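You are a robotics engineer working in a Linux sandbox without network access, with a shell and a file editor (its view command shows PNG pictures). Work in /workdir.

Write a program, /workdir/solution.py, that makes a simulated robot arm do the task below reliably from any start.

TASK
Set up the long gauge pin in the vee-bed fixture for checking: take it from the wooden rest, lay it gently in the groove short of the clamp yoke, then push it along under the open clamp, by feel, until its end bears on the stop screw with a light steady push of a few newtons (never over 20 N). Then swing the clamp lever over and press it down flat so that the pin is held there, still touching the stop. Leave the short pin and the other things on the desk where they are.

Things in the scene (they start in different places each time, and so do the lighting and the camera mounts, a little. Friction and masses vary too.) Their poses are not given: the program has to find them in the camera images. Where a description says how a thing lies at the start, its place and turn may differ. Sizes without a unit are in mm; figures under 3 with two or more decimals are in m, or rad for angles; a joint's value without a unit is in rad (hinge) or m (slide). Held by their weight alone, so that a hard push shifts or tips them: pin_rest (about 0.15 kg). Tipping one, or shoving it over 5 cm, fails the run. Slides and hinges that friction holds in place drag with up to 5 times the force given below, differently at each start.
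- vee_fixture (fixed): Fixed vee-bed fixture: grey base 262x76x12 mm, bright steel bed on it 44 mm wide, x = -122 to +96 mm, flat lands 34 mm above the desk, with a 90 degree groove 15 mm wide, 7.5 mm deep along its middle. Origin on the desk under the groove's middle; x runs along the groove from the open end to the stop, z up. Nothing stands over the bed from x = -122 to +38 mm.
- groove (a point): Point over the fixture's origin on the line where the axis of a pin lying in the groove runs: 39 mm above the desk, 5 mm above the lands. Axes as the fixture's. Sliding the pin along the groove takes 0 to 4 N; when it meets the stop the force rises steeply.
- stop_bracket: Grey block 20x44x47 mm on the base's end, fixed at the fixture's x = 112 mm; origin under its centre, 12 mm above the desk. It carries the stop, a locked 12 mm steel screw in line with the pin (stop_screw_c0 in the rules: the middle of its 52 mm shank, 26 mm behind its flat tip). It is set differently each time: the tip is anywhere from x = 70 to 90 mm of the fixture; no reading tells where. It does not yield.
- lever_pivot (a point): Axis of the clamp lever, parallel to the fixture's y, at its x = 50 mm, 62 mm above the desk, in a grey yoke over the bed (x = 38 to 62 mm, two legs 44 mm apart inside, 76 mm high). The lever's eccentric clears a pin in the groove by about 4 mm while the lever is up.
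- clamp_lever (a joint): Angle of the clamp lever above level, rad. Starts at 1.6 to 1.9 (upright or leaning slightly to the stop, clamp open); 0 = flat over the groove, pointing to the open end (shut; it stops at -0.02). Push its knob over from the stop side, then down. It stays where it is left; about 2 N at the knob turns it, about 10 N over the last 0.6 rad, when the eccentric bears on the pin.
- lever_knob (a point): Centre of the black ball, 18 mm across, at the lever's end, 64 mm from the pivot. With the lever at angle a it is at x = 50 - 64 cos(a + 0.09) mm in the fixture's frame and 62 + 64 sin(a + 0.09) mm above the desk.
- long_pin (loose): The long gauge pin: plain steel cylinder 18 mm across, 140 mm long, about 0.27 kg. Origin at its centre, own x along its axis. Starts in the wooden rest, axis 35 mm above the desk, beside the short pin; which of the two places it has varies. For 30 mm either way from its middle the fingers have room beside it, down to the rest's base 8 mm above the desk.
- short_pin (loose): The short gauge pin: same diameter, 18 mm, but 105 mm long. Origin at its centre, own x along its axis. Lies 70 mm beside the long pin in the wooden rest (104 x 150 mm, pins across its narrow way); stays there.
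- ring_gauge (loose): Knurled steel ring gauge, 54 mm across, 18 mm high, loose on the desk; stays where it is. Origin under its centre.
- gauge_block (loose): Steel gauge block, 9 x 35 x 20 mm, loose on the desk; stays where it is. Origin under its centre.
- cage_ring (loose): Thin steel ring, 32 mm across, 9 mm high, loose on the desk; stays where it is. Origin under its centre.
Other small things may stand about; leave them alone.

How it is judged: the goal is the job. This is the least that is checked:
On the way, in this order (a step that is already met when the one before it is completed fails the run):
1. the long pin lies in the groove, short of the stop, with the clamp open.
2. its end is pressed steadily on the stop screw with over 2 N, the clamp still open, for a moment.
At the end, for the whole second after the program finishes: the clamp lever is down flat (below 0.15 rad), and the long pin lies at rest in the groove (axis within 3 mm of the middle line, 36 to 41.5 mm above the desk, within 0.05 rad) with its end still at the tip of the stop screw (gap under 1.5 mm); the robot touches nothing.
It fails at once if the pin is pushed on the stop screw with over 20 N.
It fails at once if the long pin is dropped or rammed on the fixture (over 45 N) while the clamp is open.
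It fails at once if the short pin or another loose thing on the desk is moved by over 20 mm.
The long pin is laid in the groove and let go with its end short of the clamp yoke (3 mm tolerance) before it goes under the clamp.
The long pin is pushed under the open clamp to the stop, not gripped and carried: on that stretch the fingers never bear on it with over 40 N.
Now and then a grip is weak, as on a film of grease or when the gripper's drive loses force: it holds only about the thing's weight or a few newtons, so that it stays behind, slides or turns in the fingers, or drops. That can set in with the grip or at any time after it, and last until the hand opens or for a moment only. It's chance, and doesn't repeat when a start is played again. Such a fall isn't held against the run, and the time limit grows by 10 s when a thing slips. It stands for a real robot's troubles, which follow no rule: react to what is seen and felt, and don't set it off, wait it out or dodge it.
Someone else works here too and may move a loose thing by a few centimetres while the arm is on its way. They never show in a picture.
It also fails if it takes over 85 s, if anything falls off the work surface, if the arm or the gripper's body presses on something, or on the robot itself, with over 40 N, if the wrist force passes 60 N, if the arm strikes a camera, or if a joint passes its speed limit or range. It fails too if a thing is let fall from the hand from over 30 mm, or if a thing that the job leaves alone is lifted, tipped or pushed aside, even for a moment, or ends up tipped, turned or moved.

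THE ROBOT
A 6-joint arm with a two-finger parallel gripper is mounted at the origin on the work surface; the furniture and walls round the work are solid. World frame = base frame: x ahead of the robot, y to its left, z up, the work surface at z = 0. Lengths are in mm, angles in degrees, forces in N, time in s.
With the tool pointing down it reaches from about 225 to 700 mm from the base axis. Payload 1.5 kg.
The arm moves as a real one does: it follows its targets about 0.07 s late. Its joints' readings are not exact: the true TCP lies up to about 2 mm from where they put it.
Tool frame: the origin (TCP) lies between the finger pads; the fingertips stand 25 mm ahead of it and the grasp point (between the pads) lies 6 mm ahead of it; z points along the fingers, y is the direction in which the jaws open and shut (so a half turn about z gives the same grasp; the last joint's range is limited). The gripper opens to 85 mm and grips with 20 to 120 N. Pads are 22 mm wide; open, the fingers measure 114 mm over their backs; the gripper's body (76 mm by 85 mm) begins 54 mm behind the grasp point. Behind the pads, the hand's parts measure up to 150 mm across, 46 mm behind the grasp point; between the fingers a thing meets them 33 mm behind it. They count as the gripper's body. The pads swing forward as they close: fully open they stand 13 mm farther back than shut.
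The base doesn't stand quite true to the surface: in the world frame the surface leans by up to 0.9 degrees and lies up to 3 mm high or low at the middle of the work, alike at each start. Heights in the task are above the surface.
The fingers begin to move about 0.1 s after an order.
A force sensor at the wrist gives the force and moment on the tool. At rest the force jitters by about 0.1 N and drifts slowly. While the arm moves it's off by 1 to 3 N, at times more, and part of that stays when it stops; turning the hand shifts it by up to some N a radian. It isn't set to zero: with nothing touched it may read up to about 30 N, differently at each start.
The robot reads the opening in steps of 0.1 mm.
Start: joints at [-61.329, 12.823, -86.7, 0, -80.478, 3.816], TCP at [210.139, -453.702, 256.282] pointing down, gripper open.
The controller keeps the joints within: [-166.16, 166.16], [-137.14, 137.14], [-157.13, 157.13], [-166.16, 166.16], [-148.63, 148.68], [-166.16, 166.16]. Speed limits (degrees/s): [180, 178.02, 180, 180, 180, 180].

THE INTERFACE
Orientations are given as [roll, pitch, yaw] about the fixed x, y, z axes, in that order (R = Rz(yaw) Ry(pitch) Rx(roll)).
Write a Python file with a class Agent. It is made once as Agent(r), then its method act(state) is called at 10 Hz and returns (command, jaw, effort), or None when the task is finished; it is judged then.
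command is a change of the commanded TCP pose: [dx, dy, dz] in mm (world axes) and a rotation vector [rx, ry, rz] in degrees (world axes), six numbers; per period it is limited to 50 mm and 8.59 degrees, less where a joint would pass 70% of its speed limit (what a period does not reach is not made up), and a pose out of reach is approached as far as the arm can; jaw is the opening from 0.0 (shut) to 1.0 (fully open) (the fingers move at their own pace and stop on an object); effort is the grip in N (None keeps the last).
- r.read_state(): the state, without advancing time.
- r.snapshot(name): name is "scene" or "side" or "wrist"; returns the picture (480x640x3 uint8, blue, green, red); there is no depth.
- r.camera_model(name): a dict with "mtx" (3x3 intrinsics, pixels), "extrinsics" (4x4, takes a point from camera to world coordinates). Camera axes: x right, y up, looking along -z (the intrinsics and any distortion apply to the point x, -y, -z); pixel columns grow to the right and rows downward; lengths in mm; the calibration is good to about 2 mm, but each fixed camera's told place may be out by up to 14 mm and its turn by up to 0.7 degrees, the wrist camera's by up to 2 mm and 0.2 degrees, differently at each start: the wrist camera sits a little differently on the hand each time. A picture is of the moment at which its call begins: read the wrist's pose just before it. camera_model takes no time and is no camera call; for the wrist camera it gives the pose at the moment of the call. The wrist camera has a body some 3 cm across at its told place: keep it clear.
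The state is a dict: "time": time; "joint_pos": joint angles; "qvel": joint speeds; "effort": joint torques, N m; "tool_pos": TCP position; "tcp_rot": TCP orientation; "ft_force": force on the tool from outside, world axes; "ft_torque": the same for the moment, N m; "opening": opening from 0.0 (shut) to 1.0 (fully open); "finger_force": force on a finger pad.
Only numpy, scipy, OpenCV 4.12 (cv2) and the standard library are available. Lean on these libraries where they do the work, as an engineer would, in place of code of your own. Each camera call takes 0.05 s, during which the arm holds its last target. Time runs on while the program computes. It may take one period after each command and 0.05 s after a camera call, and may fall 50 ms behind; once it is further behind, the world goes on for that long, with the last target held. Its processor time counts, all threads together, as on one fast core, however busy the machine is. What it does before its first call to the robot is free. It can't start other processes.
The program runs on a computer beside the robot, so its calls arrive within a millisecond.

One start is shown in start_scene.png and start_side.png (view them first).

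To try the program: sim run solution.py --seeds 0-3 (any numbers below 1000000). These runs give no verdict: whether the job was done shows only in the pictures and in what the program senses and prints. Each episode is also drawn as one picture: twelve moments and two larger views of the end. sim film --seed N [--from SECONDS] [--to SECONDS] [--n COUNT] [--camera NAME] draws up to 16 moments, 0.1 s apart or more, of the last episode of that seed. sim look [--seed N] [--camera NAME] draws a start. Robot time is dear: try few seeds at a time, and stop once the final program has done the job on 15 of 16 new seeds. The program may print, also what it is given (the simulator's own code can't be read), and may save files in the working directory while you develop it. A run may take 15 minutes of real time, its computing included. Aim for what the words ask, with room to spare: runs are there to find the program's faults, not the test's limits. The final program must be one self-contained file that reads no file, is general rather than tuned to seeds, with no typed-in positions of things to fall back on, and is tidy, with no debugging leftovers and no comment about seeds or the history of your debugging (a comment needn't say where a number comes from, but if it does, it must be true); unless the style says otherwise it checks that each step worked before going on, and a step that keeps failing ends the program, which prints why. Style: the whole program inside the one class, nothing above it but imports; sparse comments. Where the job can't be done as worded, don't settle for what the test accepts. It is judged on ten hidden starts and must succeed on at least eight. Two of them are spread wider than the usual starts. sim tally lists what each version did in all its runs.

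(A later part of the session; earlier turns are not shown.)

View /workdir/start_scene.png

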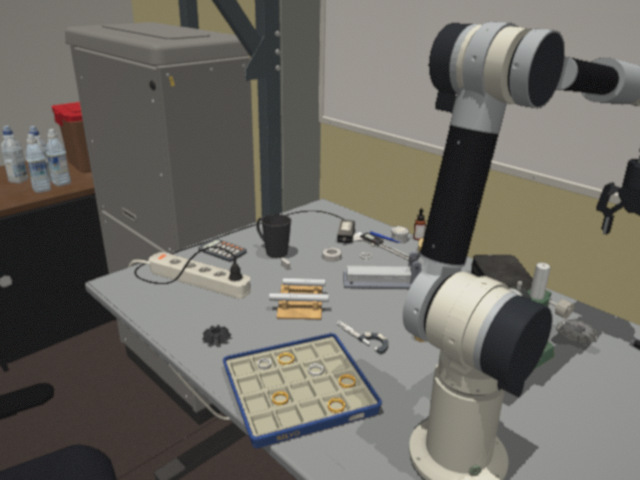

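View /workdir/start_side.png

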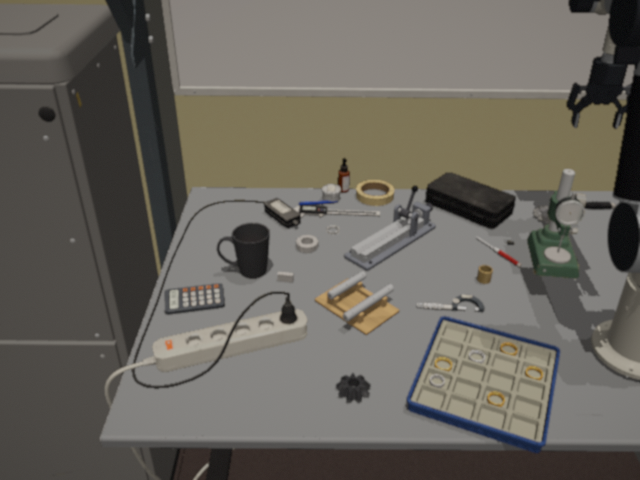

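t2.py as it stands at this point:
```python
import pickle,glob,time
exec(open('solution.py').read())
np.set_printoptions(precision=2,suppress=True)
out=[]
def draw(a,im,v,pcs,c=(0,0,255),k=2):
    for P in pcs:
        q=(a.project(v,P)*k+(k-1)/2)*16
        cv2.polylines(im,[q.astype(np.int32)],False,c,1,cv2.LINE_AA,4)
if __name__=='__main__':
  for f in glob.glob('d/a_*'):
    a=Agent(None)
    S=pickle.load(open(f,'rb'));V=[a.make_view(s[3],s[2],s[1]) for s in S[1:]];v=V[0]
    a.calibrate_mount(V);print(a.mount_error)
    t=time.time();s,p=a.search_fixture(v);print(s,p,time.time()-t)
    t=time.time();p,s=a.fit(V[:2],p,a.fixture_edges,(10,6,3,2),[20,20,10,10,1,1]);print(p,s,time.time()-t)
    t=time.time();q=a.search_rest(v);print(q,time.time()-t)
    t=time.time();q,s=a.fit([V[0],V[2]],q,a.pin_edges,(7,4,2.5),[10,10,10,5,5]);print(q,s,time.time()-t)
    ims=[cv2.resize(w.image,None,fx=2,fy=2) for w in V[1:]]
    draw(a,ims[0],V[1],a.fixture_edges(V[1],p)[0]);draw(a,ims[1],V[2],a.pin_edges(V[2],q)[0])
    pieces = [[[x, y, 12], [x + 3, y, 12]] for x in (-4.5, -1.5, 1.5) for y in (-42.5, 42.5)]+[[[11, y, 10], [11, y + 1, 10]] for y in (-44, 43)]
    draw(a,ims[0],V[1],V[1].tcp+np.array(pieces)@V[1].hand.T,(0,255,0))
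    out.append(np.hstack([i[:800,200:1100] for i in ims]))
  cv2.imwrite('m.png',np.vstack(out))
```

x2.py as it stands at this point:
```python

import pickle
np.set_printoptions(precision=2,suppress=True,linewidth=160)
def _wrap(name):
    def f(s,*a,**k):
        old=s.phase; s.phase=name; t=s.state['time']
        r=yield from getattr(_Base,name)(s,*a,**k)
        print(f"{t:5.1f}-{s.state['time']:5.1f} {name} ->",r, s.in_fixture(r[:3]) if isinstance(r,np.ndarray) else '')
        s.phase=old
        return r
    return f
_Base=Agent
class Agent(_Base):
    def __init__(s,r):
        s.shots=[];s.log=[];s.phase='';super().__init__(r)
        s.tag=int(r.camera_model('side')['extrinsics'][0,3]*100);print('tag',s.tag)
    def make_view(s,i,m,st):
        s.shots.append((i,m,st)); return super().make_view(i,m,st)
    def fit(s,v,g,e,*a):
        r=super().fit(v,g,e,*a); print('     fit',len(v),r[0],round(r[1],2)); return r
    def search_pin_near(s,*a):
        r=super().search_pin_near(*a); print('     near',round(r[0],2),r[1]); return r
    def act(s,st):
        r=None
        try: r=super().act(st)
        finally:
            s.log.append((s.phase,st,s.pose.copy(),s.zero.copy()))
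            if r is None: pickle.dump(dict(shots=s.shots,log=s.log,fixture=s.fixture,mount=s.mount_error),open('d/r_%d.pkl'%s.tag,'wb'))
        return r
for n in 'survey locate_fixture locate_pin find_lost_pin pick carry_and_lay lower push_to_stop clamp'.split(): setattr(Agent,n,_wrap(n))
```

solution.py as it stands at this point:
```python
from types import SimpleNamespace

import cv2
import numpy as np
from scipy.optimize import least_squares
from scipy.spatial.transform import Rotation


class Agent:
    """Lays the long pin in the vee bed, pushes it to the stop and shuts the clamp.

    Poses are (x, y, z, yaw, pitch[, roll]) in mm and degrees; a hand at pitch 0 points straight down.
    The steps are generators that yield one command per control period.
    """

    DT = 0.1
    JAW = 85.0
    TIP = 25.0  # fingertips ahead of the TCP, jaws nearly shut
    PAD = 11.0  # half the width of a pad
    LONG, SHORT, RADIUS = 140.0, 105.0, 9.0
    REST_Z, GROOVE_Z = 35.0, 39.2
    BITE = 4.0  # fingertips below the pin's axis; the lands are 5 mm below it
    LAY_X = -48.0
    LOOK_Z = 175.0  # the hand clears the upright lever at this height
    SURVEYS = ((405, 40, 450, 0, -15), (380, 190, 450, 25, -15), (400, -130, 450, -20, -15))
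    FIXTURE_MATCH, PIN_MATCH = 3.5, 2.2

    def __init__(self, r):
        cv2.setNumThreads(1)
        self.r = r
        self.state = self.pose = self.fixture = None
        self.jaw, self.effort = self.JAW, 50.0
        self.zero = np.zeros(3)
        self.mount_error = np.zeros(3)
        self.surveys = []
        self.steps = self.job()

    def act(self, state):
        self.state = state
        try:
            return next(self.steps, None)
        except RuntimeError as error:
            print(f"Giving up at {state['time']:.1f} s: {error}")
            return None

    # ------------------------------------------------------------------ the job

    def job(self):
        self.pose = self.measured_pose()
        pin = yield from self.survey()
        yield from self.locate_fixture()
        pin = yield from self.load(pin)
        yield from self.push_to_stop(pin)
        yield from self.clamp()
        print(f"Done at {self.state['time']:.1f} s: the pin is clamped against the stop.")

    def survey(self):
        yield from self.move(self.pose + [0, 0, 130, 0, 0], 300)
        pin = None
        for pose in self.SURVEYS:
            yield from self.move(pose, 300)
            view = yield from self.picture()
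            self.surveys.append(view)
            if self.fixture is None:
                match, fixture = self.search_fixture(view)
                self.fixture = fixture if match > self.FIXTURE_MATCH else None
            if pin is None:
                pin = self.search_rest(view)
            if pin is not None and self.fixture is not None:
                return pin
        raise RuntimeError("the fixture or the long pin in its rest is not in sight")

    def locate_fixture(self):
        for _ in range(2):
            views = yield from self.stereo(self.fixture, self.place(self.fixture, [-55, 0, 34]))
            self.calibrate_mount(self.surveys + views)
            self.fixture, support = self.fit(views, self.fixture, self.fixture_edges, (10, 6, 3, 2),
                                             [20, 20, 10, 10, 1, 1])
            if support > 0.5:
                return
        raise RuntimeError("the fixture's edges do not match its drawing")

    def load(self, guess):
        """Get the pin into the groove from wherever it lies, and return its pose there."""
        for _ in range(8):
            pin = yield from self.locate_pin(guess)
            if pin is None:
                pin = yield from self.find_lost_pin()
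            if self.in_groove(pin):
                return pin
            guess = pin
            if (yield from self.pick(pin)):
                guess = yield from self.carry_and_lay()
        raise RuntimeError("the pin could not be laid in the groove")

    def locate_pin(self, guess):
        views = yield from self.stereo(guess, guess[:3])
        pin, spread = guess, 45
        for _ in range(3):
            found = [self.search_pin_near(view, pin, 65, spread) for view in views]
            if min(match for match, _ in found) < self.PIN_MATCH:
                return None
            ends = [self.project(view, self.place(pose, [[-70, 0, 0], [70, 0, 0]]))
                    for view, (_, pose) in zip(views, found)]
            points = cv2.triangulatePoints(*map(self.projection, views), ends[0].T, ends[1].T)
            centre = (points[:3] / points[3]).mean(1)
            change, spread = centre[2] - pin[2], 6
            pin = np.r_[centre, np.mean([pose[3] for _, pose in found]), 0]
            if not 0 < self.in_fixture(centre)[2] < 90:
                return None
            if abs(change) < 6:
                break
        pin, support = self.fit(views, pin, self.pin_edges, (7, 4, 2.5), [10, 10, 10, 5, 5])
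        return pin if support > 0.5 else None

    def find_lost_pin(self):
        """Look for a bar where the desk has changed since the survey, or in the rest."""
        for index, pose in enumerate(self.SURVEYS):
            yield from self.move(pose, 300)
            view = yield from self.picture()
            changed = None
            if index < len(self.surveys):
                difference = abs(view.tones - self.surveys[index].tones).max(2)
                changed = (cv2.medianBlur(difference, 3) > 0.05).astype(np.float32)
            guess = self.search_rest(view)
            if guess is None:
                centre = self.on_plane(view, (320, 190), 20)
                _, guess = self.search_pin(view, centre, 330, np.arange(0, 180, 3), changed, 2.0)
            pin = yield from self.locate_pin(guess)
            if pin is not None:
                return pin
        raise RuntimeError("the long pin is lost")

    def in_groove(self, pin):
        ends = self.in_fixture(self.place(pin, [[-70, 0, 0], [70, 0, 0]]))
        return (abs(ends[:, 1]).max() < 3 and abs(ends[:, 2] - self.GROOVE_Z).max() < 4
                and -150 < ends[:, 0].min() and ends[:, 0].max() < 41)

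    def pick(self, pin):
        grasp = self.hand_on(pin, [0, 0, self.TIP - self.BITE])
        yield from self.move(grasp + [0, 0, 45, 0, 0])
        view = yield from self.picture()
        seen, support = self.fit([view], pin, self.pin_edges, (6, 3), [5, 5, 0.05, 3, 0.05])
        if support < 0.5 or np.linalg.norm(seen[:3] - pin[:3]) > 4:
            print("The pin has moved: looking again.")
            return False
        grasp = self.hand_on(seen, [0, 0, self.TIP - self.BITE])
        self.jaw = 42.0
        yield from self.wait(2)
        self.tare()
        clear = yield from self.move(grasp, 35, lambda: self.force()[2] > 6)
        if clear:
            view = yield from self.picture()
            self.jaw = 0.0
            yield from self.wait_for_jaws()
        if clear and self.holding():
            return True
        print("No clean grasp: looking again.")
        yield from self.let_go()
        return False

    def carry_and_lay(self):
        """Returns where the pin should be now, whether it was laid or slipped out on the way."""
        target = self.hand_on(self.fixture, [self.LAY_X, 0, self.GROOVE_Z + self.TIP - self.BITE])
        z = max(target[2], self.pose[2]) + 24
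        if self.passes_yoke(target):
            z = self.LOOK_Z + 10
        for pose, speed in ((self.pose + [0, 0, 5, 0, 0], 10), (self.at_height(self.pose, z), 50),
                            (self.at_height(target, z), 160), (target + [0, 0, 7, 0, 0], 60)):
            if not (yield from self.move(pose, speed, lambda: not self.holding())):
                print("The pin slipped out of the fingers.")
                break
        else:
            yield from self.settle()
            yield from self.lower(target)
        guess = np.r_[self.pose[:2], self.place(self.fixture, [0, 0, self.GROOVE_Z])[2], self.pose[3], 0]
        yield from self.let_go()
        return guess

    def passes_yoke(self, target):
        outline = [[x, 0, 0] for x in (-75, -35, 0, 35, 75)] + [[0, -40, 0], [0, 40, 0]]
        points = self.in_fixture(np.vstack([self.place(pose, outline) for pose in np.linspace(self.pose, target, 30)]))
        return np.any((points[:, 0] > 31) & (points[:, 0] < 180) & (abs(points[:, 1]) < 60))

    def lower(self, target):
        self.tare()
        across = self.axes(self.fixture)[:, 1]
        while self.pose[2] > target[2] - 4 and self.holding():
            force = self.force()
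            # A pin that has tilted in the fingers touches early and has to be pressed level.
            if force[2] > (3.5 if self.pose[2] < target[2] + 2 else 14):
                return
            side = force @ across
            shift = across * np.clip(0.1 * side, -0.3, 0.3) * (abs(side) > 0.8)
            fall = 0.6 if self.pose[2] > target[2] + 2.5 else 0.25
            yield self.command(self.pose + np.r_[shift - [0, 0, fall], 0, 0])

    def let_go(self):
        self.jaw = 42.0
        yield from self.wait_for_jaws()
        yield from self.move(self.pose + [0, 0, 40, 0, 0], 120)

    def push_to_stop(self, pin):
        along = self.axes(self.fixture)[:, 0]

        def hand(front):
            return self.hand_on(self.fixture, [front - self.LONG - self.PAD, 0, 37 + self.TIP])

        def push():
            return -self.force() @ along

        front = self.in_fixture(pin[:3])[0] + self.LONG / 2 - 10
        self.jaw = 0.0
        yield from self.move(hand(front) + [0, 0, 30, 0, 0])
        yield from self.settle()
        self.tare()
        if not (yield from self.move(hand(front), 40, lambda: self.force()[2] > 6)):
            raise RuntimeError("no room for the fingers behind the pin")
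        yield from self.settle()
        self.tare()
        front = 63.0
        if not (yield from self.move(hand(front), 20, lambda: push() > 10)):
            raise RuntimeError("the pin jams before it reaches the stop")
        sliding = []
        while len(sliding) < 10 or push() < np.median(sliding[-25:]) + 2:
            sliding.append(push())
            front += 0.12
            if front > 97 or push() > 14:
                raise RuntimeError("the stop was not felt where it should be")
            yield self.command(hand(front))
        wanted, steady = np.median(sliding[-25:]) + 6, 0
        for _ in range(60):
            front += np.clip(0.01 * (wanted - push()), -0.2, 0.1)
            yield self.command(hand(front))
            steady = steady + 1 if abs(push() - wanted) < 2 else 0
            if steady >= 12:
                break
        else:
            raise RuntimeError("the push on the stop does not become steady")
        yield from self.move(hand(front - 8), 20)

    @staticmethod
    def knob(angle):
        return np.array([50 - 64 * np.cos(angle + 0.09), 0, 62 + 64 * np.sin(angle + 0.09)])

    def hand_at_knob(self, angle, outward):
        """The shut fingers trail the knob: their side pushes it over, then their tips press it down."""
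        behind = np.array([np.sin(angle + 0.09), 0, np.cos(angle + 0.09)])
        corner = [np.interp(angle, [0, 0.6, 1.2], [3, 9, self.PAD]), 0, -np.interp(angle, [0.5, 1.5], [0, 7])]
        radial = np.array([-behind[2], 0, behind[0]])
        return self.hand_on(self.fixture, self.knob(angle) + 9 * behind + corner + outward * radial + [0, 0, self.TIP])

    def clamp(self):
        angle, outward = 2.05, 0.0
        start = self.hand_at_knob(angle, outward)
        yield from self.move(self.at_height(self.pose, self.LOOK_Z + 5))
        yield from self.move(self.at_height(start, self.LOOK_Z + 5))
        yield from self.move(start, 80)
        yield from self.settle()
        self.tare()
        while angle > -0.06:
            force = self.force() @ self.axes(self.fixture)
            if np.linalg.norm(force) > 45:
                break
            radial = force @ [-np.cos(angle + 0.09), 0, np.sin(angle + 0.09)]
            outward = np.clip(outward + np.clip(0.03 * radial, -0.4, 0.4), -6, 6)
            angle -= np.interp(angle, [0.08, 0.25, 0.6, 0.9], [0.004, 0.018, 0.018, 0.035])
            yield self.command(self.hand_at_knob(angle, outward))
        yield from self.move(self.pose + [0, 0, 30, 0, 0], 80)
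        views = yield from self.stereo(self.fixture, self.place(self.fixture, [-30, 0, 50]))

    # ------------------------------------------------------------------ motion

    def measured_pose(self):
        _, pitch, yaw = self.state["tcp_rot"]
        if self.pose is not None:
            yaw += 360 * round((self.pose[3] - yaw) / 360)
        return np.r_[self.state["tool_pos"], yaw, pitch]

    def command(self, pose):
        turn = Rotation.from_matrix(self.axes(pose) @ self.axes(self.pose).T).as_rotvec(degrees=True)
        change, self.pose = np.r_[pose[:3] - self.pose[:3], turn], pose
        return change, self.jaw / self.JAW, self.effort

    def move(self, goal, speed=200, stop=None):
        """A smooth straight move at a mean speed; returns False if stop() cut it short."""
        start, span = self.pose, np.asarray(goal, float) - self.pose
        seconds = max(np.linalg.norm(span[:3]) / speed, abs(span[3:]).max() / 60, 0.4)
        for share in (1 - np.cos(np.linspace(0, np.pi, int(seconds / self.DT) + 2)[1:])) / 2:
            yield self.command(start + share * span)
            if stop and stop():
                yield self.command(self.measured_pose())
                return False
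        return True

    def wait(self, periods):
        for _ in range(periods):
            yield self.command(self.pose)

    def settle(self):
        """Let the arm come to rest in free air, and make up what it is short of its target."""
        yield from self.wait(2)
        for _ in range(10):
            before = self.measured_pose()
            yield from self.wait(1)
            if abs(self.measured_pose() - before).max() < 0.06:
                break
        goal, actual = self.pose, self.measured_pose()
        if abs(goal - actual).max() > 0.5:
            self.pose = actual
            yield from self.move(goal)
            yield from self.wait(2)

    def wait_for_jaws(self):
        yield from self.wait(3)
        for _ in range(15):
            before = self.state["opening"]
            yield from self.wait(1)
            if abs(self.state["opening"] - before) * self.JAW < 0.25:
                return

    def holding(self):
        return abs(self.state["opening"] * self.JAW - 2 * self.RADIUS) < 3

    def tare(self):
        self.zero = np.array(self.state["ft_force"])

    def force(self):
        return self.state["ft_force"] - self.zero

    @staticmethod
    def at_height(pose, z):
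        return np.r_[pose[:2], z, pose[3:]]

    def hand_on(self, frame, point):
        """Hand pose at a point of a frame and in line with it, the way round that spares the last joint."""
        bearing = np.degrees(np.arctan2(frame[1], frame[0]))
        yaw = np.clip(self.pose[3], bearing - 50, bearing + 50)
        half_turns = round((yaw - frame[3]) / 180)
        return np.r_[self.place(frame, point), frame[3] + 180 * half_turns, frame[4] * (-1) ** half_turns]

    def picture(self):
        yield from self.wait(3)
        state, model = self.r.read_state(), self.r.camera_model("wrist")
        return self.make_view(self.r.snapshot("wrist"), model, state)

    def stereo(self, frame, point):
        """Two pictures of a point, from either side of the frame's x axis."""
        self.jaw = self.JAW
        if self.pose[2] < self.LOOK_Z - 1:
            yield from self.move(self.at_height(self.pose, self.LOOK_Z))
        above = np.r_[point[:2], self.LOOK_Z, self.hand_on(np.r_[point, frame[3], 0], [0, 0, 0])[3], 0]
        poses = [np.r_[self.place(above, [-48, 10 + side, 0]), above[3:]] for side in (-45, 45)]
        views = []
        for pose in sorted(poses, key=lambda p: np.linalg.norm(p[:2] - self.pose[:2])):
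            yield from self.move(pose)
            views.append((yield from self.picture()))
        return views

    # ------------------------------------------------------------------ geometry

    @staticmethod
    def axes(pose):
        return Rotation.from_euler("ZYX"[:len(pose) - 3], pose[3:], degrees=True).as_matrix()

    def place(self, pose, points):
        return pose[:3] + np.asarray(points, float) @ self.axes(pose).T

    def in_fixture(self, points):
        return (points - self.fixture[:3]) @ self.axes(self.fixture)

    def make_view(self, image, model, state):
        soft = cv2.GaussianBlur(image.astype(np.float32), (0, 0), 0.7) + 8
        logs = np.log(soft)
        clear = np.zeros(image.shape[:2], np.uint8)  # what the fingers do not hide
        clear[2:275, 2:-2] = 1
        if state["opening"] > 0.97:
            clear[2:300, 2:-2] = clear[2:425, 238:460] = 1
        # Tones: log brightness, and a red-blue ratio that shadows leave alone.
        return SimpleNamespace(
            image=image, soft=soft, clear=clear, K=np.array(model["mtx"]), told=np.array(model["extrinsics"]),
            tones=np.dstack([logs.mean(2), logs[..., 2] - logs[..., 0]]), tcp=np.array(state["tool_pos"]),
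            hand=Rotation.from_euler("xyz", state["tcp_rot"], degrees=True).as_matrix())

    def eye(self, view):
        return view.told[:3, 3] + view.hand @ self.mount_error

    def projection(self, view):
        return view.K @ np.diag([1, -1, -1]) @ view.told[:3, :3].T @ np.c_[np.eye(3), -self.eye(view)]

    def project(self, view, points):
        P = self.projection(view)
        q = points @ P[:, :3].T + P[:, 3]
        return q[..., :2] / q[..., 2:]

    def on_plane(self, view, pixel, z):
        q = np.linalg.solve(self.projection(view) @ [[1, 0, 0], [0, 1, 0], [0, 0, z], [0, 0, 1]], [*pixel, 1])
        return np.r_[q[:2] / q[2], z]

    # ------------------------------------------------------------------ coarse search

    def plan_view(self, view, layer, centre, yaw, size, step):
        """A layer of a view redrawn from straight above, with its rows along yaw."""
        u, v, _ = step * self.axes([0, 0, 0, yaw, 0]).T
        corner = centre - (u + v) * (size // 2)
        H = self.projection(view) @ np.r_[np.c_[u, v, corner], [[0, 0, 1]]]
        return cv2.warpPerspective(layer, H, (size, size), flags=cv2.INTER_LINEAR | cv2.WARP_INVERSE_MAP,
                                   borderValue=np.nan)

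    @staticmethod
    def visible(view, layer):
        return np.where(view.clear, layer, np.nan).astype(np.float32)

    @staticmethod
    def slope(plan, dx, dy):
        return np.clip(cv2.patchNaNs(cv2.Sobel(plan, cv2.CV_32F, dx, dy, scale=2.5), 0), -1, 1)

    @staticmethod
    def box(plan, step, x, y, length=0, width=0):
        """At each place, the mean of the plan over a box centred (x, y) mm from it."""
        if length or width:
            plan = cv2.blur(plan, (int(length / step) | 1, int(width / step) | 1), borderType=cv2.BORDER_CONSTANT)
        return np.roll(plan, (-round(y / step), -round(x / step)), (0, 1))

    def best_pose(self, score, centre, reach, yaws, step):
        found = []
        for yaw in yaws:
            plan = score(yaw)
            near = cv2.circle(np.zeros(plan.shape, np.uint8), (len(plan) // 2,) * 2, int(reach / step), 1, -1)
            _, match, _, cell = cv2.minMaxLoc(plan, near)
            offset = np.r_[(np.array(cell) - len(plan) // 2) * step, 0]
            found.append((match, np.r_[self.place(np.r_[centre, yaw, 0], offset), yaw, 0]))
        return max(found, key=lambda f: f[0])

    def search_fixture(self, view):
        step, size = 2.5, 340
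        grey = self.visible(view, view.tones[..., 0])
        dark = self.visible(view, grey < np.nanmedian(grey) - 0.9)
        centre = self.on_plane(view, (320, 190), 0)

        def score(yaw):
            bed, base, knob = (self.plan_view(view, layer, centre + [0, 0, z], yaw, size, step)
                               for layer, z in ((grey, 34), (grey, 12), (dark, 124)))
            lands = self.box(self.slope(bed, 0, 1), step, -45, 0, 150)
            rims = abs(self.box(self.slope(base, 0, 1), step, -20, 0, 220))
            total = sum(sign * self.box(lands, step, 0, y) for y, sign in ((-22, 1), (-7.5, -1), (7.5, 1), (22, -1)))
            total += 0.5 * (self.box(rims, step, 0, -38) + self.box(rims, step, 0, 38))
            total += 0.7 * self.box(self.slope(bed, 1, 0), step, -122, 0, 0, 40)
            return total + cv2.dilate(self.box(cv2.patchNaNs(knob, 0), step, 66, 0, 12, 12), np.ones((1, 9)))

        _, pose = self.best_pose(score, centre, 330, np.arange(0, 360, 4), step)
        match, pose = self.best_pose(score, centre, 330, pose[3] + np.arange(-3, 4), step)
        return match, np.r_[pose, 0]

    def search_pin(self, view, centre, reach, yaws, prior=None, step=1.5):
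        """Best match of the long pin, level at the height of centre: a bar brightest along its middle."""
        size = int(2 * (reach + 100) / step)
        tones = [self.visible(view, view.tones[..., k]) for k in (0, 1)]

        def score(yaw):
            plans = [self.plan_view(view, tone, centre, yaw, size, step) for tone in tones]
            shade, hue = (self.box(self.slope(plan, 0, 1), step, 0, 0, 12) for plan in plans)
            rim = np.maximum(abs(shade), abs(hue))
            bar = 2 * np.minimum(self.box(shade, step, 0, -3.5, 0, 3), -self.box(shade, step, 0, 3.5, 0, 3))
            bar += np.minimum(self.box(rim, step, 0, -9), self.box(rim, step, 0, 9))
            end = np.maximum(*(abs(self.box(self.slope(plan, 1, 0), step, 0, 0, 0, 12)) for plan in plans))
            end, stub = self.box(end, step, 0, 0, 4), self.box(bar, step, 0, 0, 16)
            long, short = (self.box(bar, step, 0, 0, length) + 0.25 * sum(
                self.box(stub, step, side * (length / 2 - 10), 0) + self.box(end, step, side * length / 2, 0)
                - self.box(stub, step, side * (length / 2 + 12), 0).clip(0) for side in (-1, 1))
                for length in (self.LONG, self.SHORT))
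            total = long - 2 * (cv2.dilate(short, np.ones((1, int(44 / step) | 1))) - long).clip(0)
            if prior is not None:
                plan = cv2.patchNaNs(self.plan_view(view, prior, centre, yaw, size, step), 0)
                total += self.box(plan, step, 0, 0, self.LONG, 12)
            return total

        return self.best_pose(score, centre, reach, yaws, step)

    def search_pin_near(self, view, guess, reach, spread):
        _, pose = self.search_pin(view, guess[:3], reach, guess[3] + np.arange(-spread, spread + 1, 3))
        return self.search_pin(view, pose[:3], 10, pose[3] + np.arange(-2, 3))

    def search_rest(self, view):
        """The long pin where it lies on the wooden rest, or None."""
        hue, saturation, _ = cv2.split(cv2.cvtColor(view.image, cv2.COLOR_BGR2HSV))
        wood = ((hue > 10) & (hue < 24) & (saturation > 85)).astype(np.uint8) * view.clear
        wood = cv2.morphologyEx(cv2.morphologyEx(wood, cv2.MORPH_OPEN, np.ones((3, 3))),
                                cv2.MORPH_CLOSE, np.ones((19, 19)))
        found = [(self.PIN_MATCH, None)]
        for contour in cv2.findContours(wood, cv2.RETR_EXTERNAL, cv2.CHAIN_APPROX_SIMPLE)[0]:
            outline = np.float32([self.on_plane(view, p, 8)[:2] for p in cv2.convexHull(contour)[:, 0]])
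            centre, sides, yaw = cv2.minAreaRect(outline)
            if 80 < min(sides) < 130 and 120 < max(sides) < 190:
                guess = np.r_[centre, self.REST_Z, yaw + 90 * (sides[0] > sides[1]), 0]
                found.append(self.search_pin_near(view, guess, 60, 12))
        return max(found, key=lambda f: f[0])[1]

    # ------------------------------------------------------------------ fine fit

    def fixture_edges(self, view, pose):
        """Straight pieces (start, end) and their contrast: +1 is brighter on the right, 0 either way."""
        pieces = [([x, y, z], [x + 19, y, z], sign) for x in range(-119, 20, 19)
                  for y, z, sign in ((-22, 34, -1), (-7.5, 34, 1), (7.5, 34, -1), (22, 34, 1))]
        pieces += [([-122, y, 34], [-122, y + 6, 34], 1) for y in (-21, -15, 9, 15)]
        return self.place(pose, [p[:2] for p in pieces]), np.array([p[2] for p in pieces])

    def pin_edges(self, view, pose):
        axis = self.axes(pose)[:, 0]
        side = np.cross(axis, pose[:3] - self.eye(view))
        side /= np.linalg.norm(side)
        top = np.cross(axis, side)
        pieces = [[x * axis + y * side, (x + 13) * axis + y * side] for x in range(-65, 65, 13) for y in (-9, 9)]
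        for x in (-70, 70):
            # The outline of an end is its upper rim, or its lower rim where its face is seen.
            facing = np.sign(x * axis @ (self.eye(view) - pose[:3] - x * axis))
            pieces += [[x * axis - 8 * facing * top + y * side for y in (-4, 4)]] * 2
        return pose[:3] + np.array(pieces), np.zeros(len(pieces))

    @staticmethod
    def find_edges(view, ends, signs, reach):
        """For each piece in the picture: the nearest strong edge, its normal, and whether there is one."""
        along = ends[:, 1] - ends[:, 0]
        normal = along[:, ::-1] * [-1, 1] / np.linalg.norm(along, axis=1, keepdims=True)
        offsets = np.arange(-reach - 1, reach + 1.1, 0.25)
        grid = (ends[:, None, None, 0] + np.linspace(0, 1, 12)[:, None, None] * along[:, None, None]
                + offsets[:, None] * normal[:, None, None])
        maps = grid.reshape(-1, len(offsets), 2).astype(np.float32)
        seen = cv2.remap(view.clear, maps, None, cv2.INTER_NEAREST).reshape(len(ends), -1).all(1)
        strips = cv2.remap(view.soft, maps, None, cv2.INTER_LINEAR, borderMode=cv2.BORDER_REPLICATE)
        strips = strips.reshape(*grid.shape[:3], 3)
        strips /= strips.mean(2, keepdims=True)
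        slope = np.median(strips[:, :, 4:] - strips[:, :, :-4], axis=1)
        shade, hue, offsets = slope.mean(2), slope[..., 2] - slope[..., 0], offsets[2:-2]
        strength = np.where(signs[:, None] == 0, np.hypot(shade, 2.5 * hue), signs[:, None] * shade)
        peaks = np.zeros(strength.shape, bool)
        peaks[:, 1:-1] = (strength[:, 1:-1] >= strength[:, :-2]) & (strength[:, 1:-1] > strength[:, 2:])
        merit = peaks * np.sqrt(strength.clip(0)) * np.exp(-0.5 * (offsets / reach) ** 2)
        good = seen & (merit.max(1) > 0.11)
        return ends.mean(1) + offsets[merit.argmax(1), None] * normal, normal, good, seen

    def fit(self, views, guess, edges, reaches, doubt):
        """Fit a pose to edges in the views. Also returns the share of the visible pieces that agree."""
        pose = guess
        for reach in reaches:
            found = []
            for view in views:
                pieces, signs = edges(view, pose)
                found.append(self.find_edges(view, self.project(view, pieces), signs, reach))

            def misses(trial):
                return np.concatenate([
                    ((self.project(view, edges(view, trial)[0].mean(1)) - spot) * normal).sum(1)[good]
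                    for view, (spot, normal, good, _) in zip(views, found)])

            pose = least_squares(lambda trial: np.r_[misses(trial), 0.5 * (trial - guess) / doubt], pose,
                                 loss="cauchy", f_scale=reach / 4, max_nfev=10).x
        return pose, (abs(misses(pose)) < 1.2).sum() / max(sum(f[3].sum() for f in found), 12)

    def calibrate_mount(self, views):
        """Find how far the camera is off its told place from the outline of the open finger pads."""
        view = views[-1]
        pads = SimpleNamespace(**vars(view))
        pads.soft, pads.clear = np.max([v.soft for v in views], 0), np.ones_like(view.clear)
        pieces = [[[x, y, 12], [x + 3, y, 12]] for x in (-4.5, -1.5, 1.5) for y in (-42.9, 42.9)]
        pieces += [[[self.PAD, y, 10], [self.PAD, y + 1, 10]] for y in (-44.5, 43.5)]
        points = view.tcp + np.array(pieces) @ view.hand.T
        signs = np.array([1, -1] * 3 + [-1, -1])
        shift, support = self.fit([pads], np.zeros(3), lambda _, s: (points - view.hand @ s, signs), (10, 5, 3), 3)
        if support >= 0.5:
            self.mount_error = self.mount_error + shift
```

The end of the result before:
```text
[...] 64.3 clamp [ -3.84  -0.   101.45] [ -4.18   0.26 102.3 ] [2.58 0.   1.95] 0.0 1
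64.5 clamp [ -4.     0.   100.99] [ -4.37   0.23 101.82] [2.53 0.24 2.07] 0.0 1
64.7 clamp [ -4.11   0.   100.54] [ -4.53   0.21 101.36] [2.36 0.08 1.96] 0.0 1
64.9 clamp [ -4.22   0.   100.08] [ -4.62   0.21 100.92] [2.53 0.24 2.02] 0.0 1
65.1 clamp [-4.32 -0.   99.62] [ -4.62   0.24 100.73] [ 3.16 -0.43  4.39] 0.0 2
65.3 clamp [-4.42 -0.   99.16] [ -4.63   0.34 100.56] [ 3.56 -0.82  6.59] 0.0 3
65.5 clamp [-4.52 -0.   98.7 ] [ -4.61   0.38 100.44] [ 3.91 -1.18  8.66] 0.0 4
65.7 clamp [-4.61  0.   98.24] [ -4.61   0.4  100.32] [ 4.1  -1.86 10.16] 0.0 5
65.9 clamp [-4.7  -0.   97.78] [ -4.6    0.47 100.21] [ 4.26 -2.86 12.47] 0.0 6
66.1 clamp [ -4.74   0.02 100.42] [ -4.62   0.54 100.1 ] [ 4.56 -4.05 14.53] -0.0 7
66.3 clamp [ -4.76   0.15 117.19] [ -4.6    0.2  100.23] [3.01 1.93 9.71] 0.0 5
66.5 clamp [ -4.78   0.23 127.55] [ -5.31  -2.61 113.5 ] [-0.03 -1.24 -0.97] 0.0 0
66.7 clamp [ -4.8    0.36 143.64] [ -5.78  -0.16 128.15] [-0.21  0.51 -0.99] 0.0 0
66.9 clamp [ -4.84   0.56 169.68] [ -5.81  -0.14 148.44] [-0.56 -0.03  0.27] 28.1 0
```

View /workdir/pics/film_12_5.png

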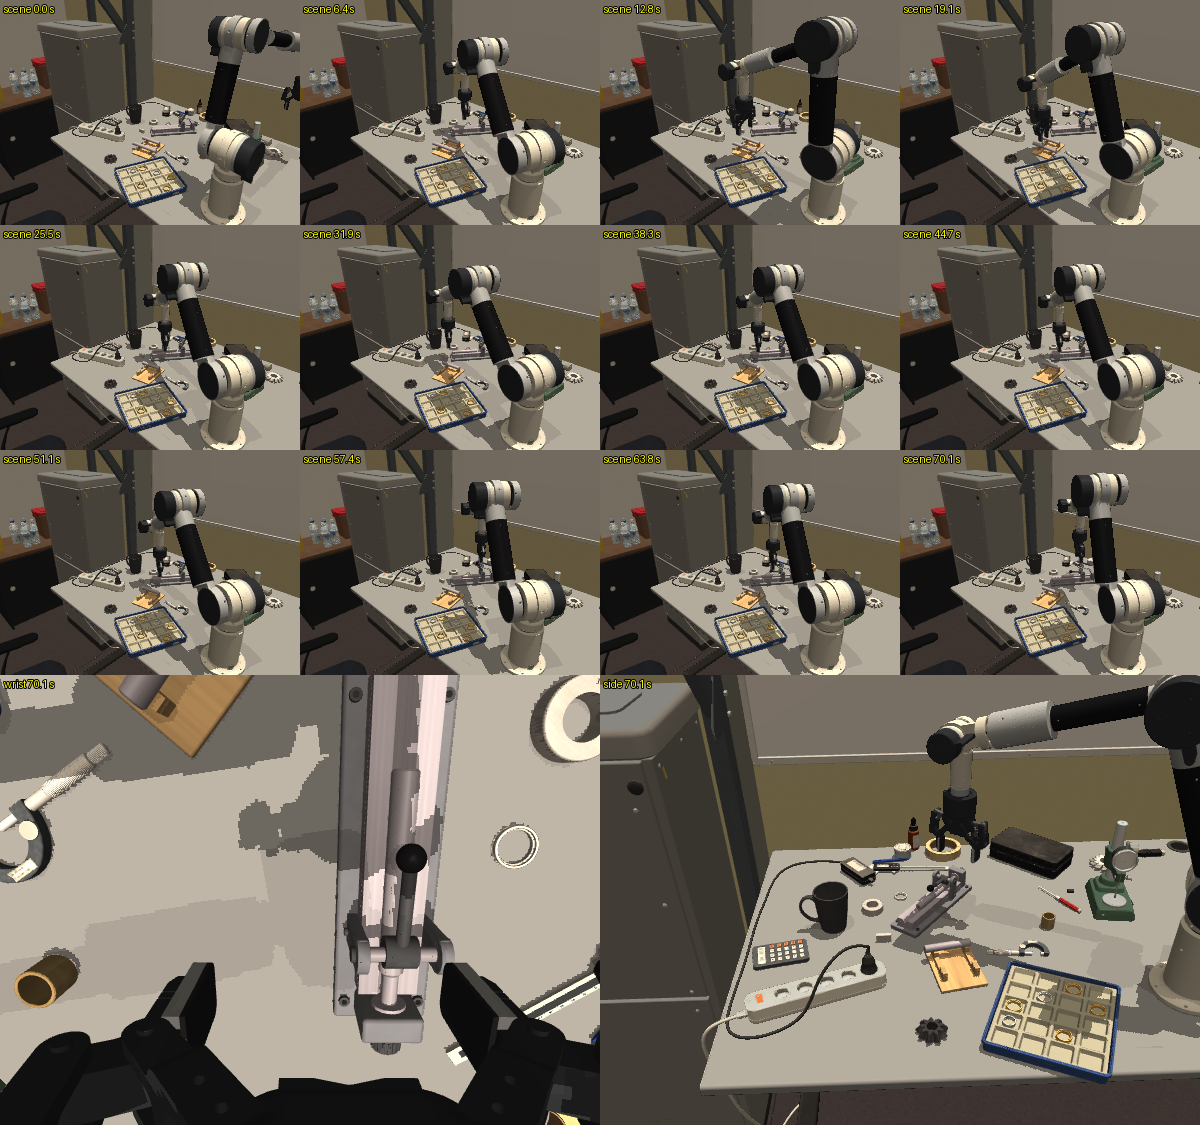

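```bash
cd /workdir; python3 - <<'E'
s=open('solution.py').read()
def sub(a,b,new):
    global s
    i=s.index(a); j=s.index(b,i); s=s[:i]+new+s[j:]
def rep(a,b):
    global s
    assert a in s,a
    s=s.replace(a,b)
rep('''        yield from self.push_to_stop(pin)
        yield from self.clamp()
        print(f"Done at {self.state['time']:.1f} s: the pin is clamped against the stop.")
''','''        stop = yield from self.push_to_stop(pin)
        for _ in range(2):
            yield from self.swing_lever()
            yield from self.press_lever()
            if (yield from self.clamped(stop)):
                print(f"Done at {self.state['time']:.1f} s: the pin is clamped against the stop.")
                return
        raise RuntimeError("the lever does not go down flat")
''')
rep('''        pin, support = self.fit(views, pin, self.pin_edges, (7, 4, 2.5), [10, 10, 10, 5, 5])
''','''        pin, support = self.fit(views, pin, self.pin_edges, (7, 4, 2.5), [10, 10, 10, 5, 5])
        if abs(pin[4]) < 4:
            pin, support = self.fit(views, np.r_[pin[:4], 0], self.pin_edges, (3,), [10, 10, 10, 5, 0.01])
''')
sub("    def pick(self","    def carry_and_lay",'''    def pick(self, pin):
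        self.jaw = 42.0
        yield from self.move(self.hand_on(pin, [0, 0, self.TIP + 35]))
        pin = yield from self.look_again(pin)
        if pin is not None:
            pin = yield from self.feel_height(pin)
        if pin is not None:
            self.jaw = 42.0
            yield from self.wait(2)
            grasp = self.hand_on(pin, [0, 0, self.TIP - self.BITE])
            if (yield from self.move(grasp, 20, lambda: self.force()[2] > 6)):
                yield from self.settle()
                if (yield from self.look_again(pin)) is not None:
                    self.jaw = 0.0
                    yield from self.wait_for_jaws()
                    if self.holding():
                        return True
        print("No clean grasp: looking for the pin again.")
        yield from self.let_go()
        return False

    def look_again(self, pin):
        """The pin's pose from close by, or None if it is no longer where it was."""
        view = yield from self.picture()
        match, near = self.search_pin(view, pin[:3], 30, [pin[3]])
        seen, support = self.fit([view], pin, self.pin_edges, (8, 4), [5, 5, 0.05, 3, 0.05])
        return seen if support > 0.5 and np.linalg.norm(seen[:3] - pin[:3]) < 5 else None

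    def feel_height(self, pin):
        """Touch the pin's top with shut fingers: only a narrow band of grip depths lets it be laid."""
        top = self.hand_on(pin, [0, 0, self.TIP + self.RADIUS])
        self.jaw = 0.0
        yield from self.wait(2)
        self.tare()
        if not (yield from self.move(top + [0, 0, 4, 0, 0], 35, lambda: self.force()[2] > 6)):
            return None
        yield from self.wait(2)
        self.tare()
        while self.force()[2] < 2:
            if self.pose[2] < top[2] - 8:
                return None
            yield self.command(self.pose - [0, 0, 0.4, 0, 0])
        error = self.state["tool_pos"][2] - top[2]
        yield from self.move(self.pose + [0, 0, 8, 0, 0])
        return pin + [0, 0, error, 0, 0]

''')
rep("(target + [0, 0, 7, 0, 0], 60)","(target + [0, 0, 5, 0, 0], 50)")
rep("force[2] > (3.5 if","force[2] > (2.6 if")
rep("fall = 0.6 if self.pose[2] > target[2] + 2.5 else 0.25","fall = 0.5 if self.pose[2] > target[2] + 2.5 else 0.25")
rep("front += 0.12","front += 0.2")
rep("0.01 * (wanted - push()), -0.2, 0.1","0.02 * (wanted - push()), -0.2, 0.1")
rep('''        yield from self.move(hand(front - 8), 20)
''','''        stop = self.in_fixture(self.state["tool_pos"])[0] + self.PAD + self.LONG
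        if stop < 65:
            raise RuntimeError("the pin is stuck short of the stop")
        yield from self.move(hand(front - 10), 20)
        return stop
''')
rep("front = 63.0","front = 63.5")
sub("    def hand_at_knob","    # ------------------------------------------------------------------ motion",'''    def hand_at_knob(self, angle, outward):
        """The shut fingers trail the knob: first their side bears on it, then their lower edge."""
        behind = np.array([np.sin(angle + 0.09), 0, np.cos(angle + 0.09)])
        edge = [np.interp(angle, [0, 0.6, 1.2], [4, 9, self.PAD]), 0, -np.interp(angle, [0.5, 1.5], [0, 7])]
        radial = np.array([-behind[2], 0, behind[0]])
        return self.hand_on(self.fixture, self.knob(angle) + 9 * behind + edge + outward * radial + [0, 0, self.TIP])

    def swing_lever(self):
        angle, outward = 2.05, 0.0
        start = self.hand_at_knob(angle, outward)
        self.jaw = 0.0
        yield from self.move(self.at_height(self.pose, self.LOOK_Z + 5))
        yield from self.move(self.at_height(start, self.LOOK_Z + 5))
        yield from self.move(start, 80)
        yield from self.wait(3)
        self.tare()
        while angle > 0.2 and np.linalg.norm(self.force()) < 42:
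            # Give way along the lever, so that the push stays across it.
            radial = self.force() @ self.axes(self.fixture) @ [-np.cos(angle + 0.09), 0, np.sin(angle + 0.09)]
            outward = np.clip(outward + np.clip(0.03 * radial, -0.4, 0.4), -4, 6)
            angle -= np.interp(angle, [0.6, 0.9], [0.02, 0.035])
            yield self.command(self.hand_at_knob(angle, outward))
        yield from self.wait(2)

    def press_lever(self):
        """Press squarely on top of the knob until the lever stalls on its end stop."""
        flat = self.hand_on(self.fixture, self.knob(-0.02) + [2, 0, 9 + self.TIP])
        height = self.state["tool_pos"][2]
        yield from self.move(self.at_height(self.pose, height + 10), 40)
        yield from self.move(self.at_height(flat, height + 10), 40)
        yield from self.move(self.at_height(flat, height + 2), 40)
        heights = []
        while self.force()[2] < 48 and self.pose[2] > flat[2] - 15:
            heights.append(self.state["tool_pos"][2] - flat[2])
            if len(heights) > 3 and heights[-1] < 2.5 and heights[-4] - heights[-1] < 0.6:
                break
            yield self.command(self.pose - [0, 0, 0.8 if heights[-1] > 6 else 0.4, 0, 0])
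        yield from self.move(self.pose + [0, 0, 30, 0, 0], 60)

    def clamped(self, stop):
        views = yield from self.stereo(self.fixture, self.place(self.fixture, [-30, 0, 50]))
        centre = self.place(self.fixture, [stop - self.LONG / 2, 0, self.GROOVE_Z])
        pin, support = self.fit(views, np.r_[centre, self.fixture[3:5]], self.pin_edges, (6, 3), [5, 5, 1, 1, 0.1])
        if support < 0.3 or np.linalg.norm(pin[:3] - centre) > 4:
            raise RuntimeError("the pin is not seen lying at the stop")
        knob, support = self.fit(views, self.place(self.fixture, self.knob(0)), self.knob_edges, (8, 4, 2), 10)
        return support > 0.5 and self.in_fixture(knob)[2] < self.knob(0.1)[2]

''')
rep('''        if state["opening"] > 0.97:
            clear[2:300, 2:-2] = clear[2:425, 238:460] = 1
''','''        gap = max(int(121 * state["opening"]) - 10, 0)
        clear[2:425, 349 - gap:349 + gap] = 1
        if state["opening"] > 0.97:
            clear[2:300, 2:-2] = 1
''')
rep('''    @staticmethod
    def find_edges''','''    def knob_edges(self, view, centre):
        sight = (centre - self.eye(view)) / np.linalg.norm(centre - self.eye(view))
        side = np.cross(sight, self.axes(self.fixture)[:, 0])
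        side /= np.linalg.norm(side)
        turn = np.radians(np.arange(-135, 136, 22.5))[:, None]  # leaves out where the lever joins it
        rim = centre + 9 * (np.cos(turn) * np.cross(sight, side) + np.sin(turn) * side)
        return np.stack([rim[:-1], rim[1:]], 1), np.ones(len(rim) - 1)

    @staticmethod
    def find_edges''')
rep('''for y in (-21, -15, 9, 15)]
''','''for y in (-21, -15, 9, 15)]
        pieces += [([-131, y, 11], [-131, y + 15, 11], 0) for y in (-30, -7.5, 15)]
''')
open('solution.py','w').write(s)
s=open('x2.py').read()
s=s.replace("push_to_stop clamp","push_to_stop swing_lever press_lever clamped feel_height look_again")
s=s.replace("    def search_pin_near(s,*a):\n        r=super().search_pin_near(*a); print('     near',round(r[0],2),r[1]); return r","    def search_pin(s,v,c,reach,*a):\n        r=super().search_pin(v,c,reach,*a)\n        if reach in (10,30,330): print('     near',reach,round(r[0],2),r[1])\n        return r")
s=s.replace("        s.phase=old\n","        s.phase=old\n        F=[np.linalg.norm(l[1]['ft_force']-l[3]) for l in s.log if l[0]==name and l[1]['time']>t+.5]\n        if name in('lower','swing_lever','press_lever'): print('        maxF',np.round(max(F[len(F)//3:]+[0]),1))\n")
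open('x2.py','w').write(s)
E
cat > t5.py <<'E'
from t2 import *
out=[]
for tag,stop in ((9469,77.1),(6980,None)):
    D=pickle.load(open(f'd/r_{tag}.pkl','rb'));a=Agent(None);a.mount_error=D['mount'];a.fixture=D['fixture'];V=[a.make_view(*s) for s in D['shots']]
    stop=max(a.in_fixture(l[1]['tool_pos'])[0] for l in D['log'][-250:] if l[0]=='push_to_stop')+151;print(stop)
    v=V[-2:]
    k,s=a.fit(v,a.place(a.fixture,a.knob(0)),a.knob_edges,(8,4,2),10);print(a.in_fixture(k),s,a.knob(-.02))
    c=a.place(a.fixture,[stop-70,0,39.2]);p,s=a.fit(v,np.r_[c,a.fixture[3:5]],a.pin_edges,(6,3),[5,5,1,1,.1]);print(a.in_fixture(p[:3]),s)
    f,s=a.fit(V[1:3],a.fixture,a.fixture_edges,(10,6,3,2),[20,20,10,10,1,1]);print(f,a.fixture,s)
    g=a.search_rest(V[0]);g=a.search_pin_near(V[3],g,30,3)[1]
    q,s=a.fit(V[3:5],g,a.pin_edges,(7,4,2.5),[10,10,10,5,5]);print(q)
    r=[]
    for w,pcs in ((v[0],[*a.knob_edges(v[0],k)[0],*a.pin_edges(v[0],p)[0]]),(V[1],a.fixture_edges(V[1],f)[0]),(V[3],a.pin_edges(V[3],q)[0]),(V[4],a.pin_edges(V[4],q)[0])):
        im=cv2.resize(w.image,None,fx=3,fy=3,interpolation=cv2.INTER_CUBIC);draw(a,im,w,pcs,k=3);x=int(a.project(w,np.mean(pcs,(0,1)))[0]*3);r.append(im[:900,x-220:x+220])
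    out.append(np.hstack(r))
cv2.imwrite('m.png',np.vstack(out))
E
python3 t5.py
```

View /workdir/m.png

```text
77.16948514434642
[-13.95   0.42  66.91] 0.9166666666666666 [-13.84   0.    66.48]
[ 5.88  0.51 39.28] 0.75
[604.   -22.1    0.87 261.03   0.14   0.52] [604.06 -21.47   0.86 261.05   0.08   0.45] 0.9487179487179487
[440.79 187.4   32.35  40.48  -0.42]
78.9707348015255
[-10.34   0.48  68.06] 1.0 [-13.84   0.    66.48]
[ 7.31  0.62 38.91] 0.75
[587.88  -3.14   0.61 266.12   0.02   0.78] [588.03   0.95   0.54 266.13   0.02   0.58] 0.9487179487179487
[416.3  233.77  31.21 105.72  -2.69]
```

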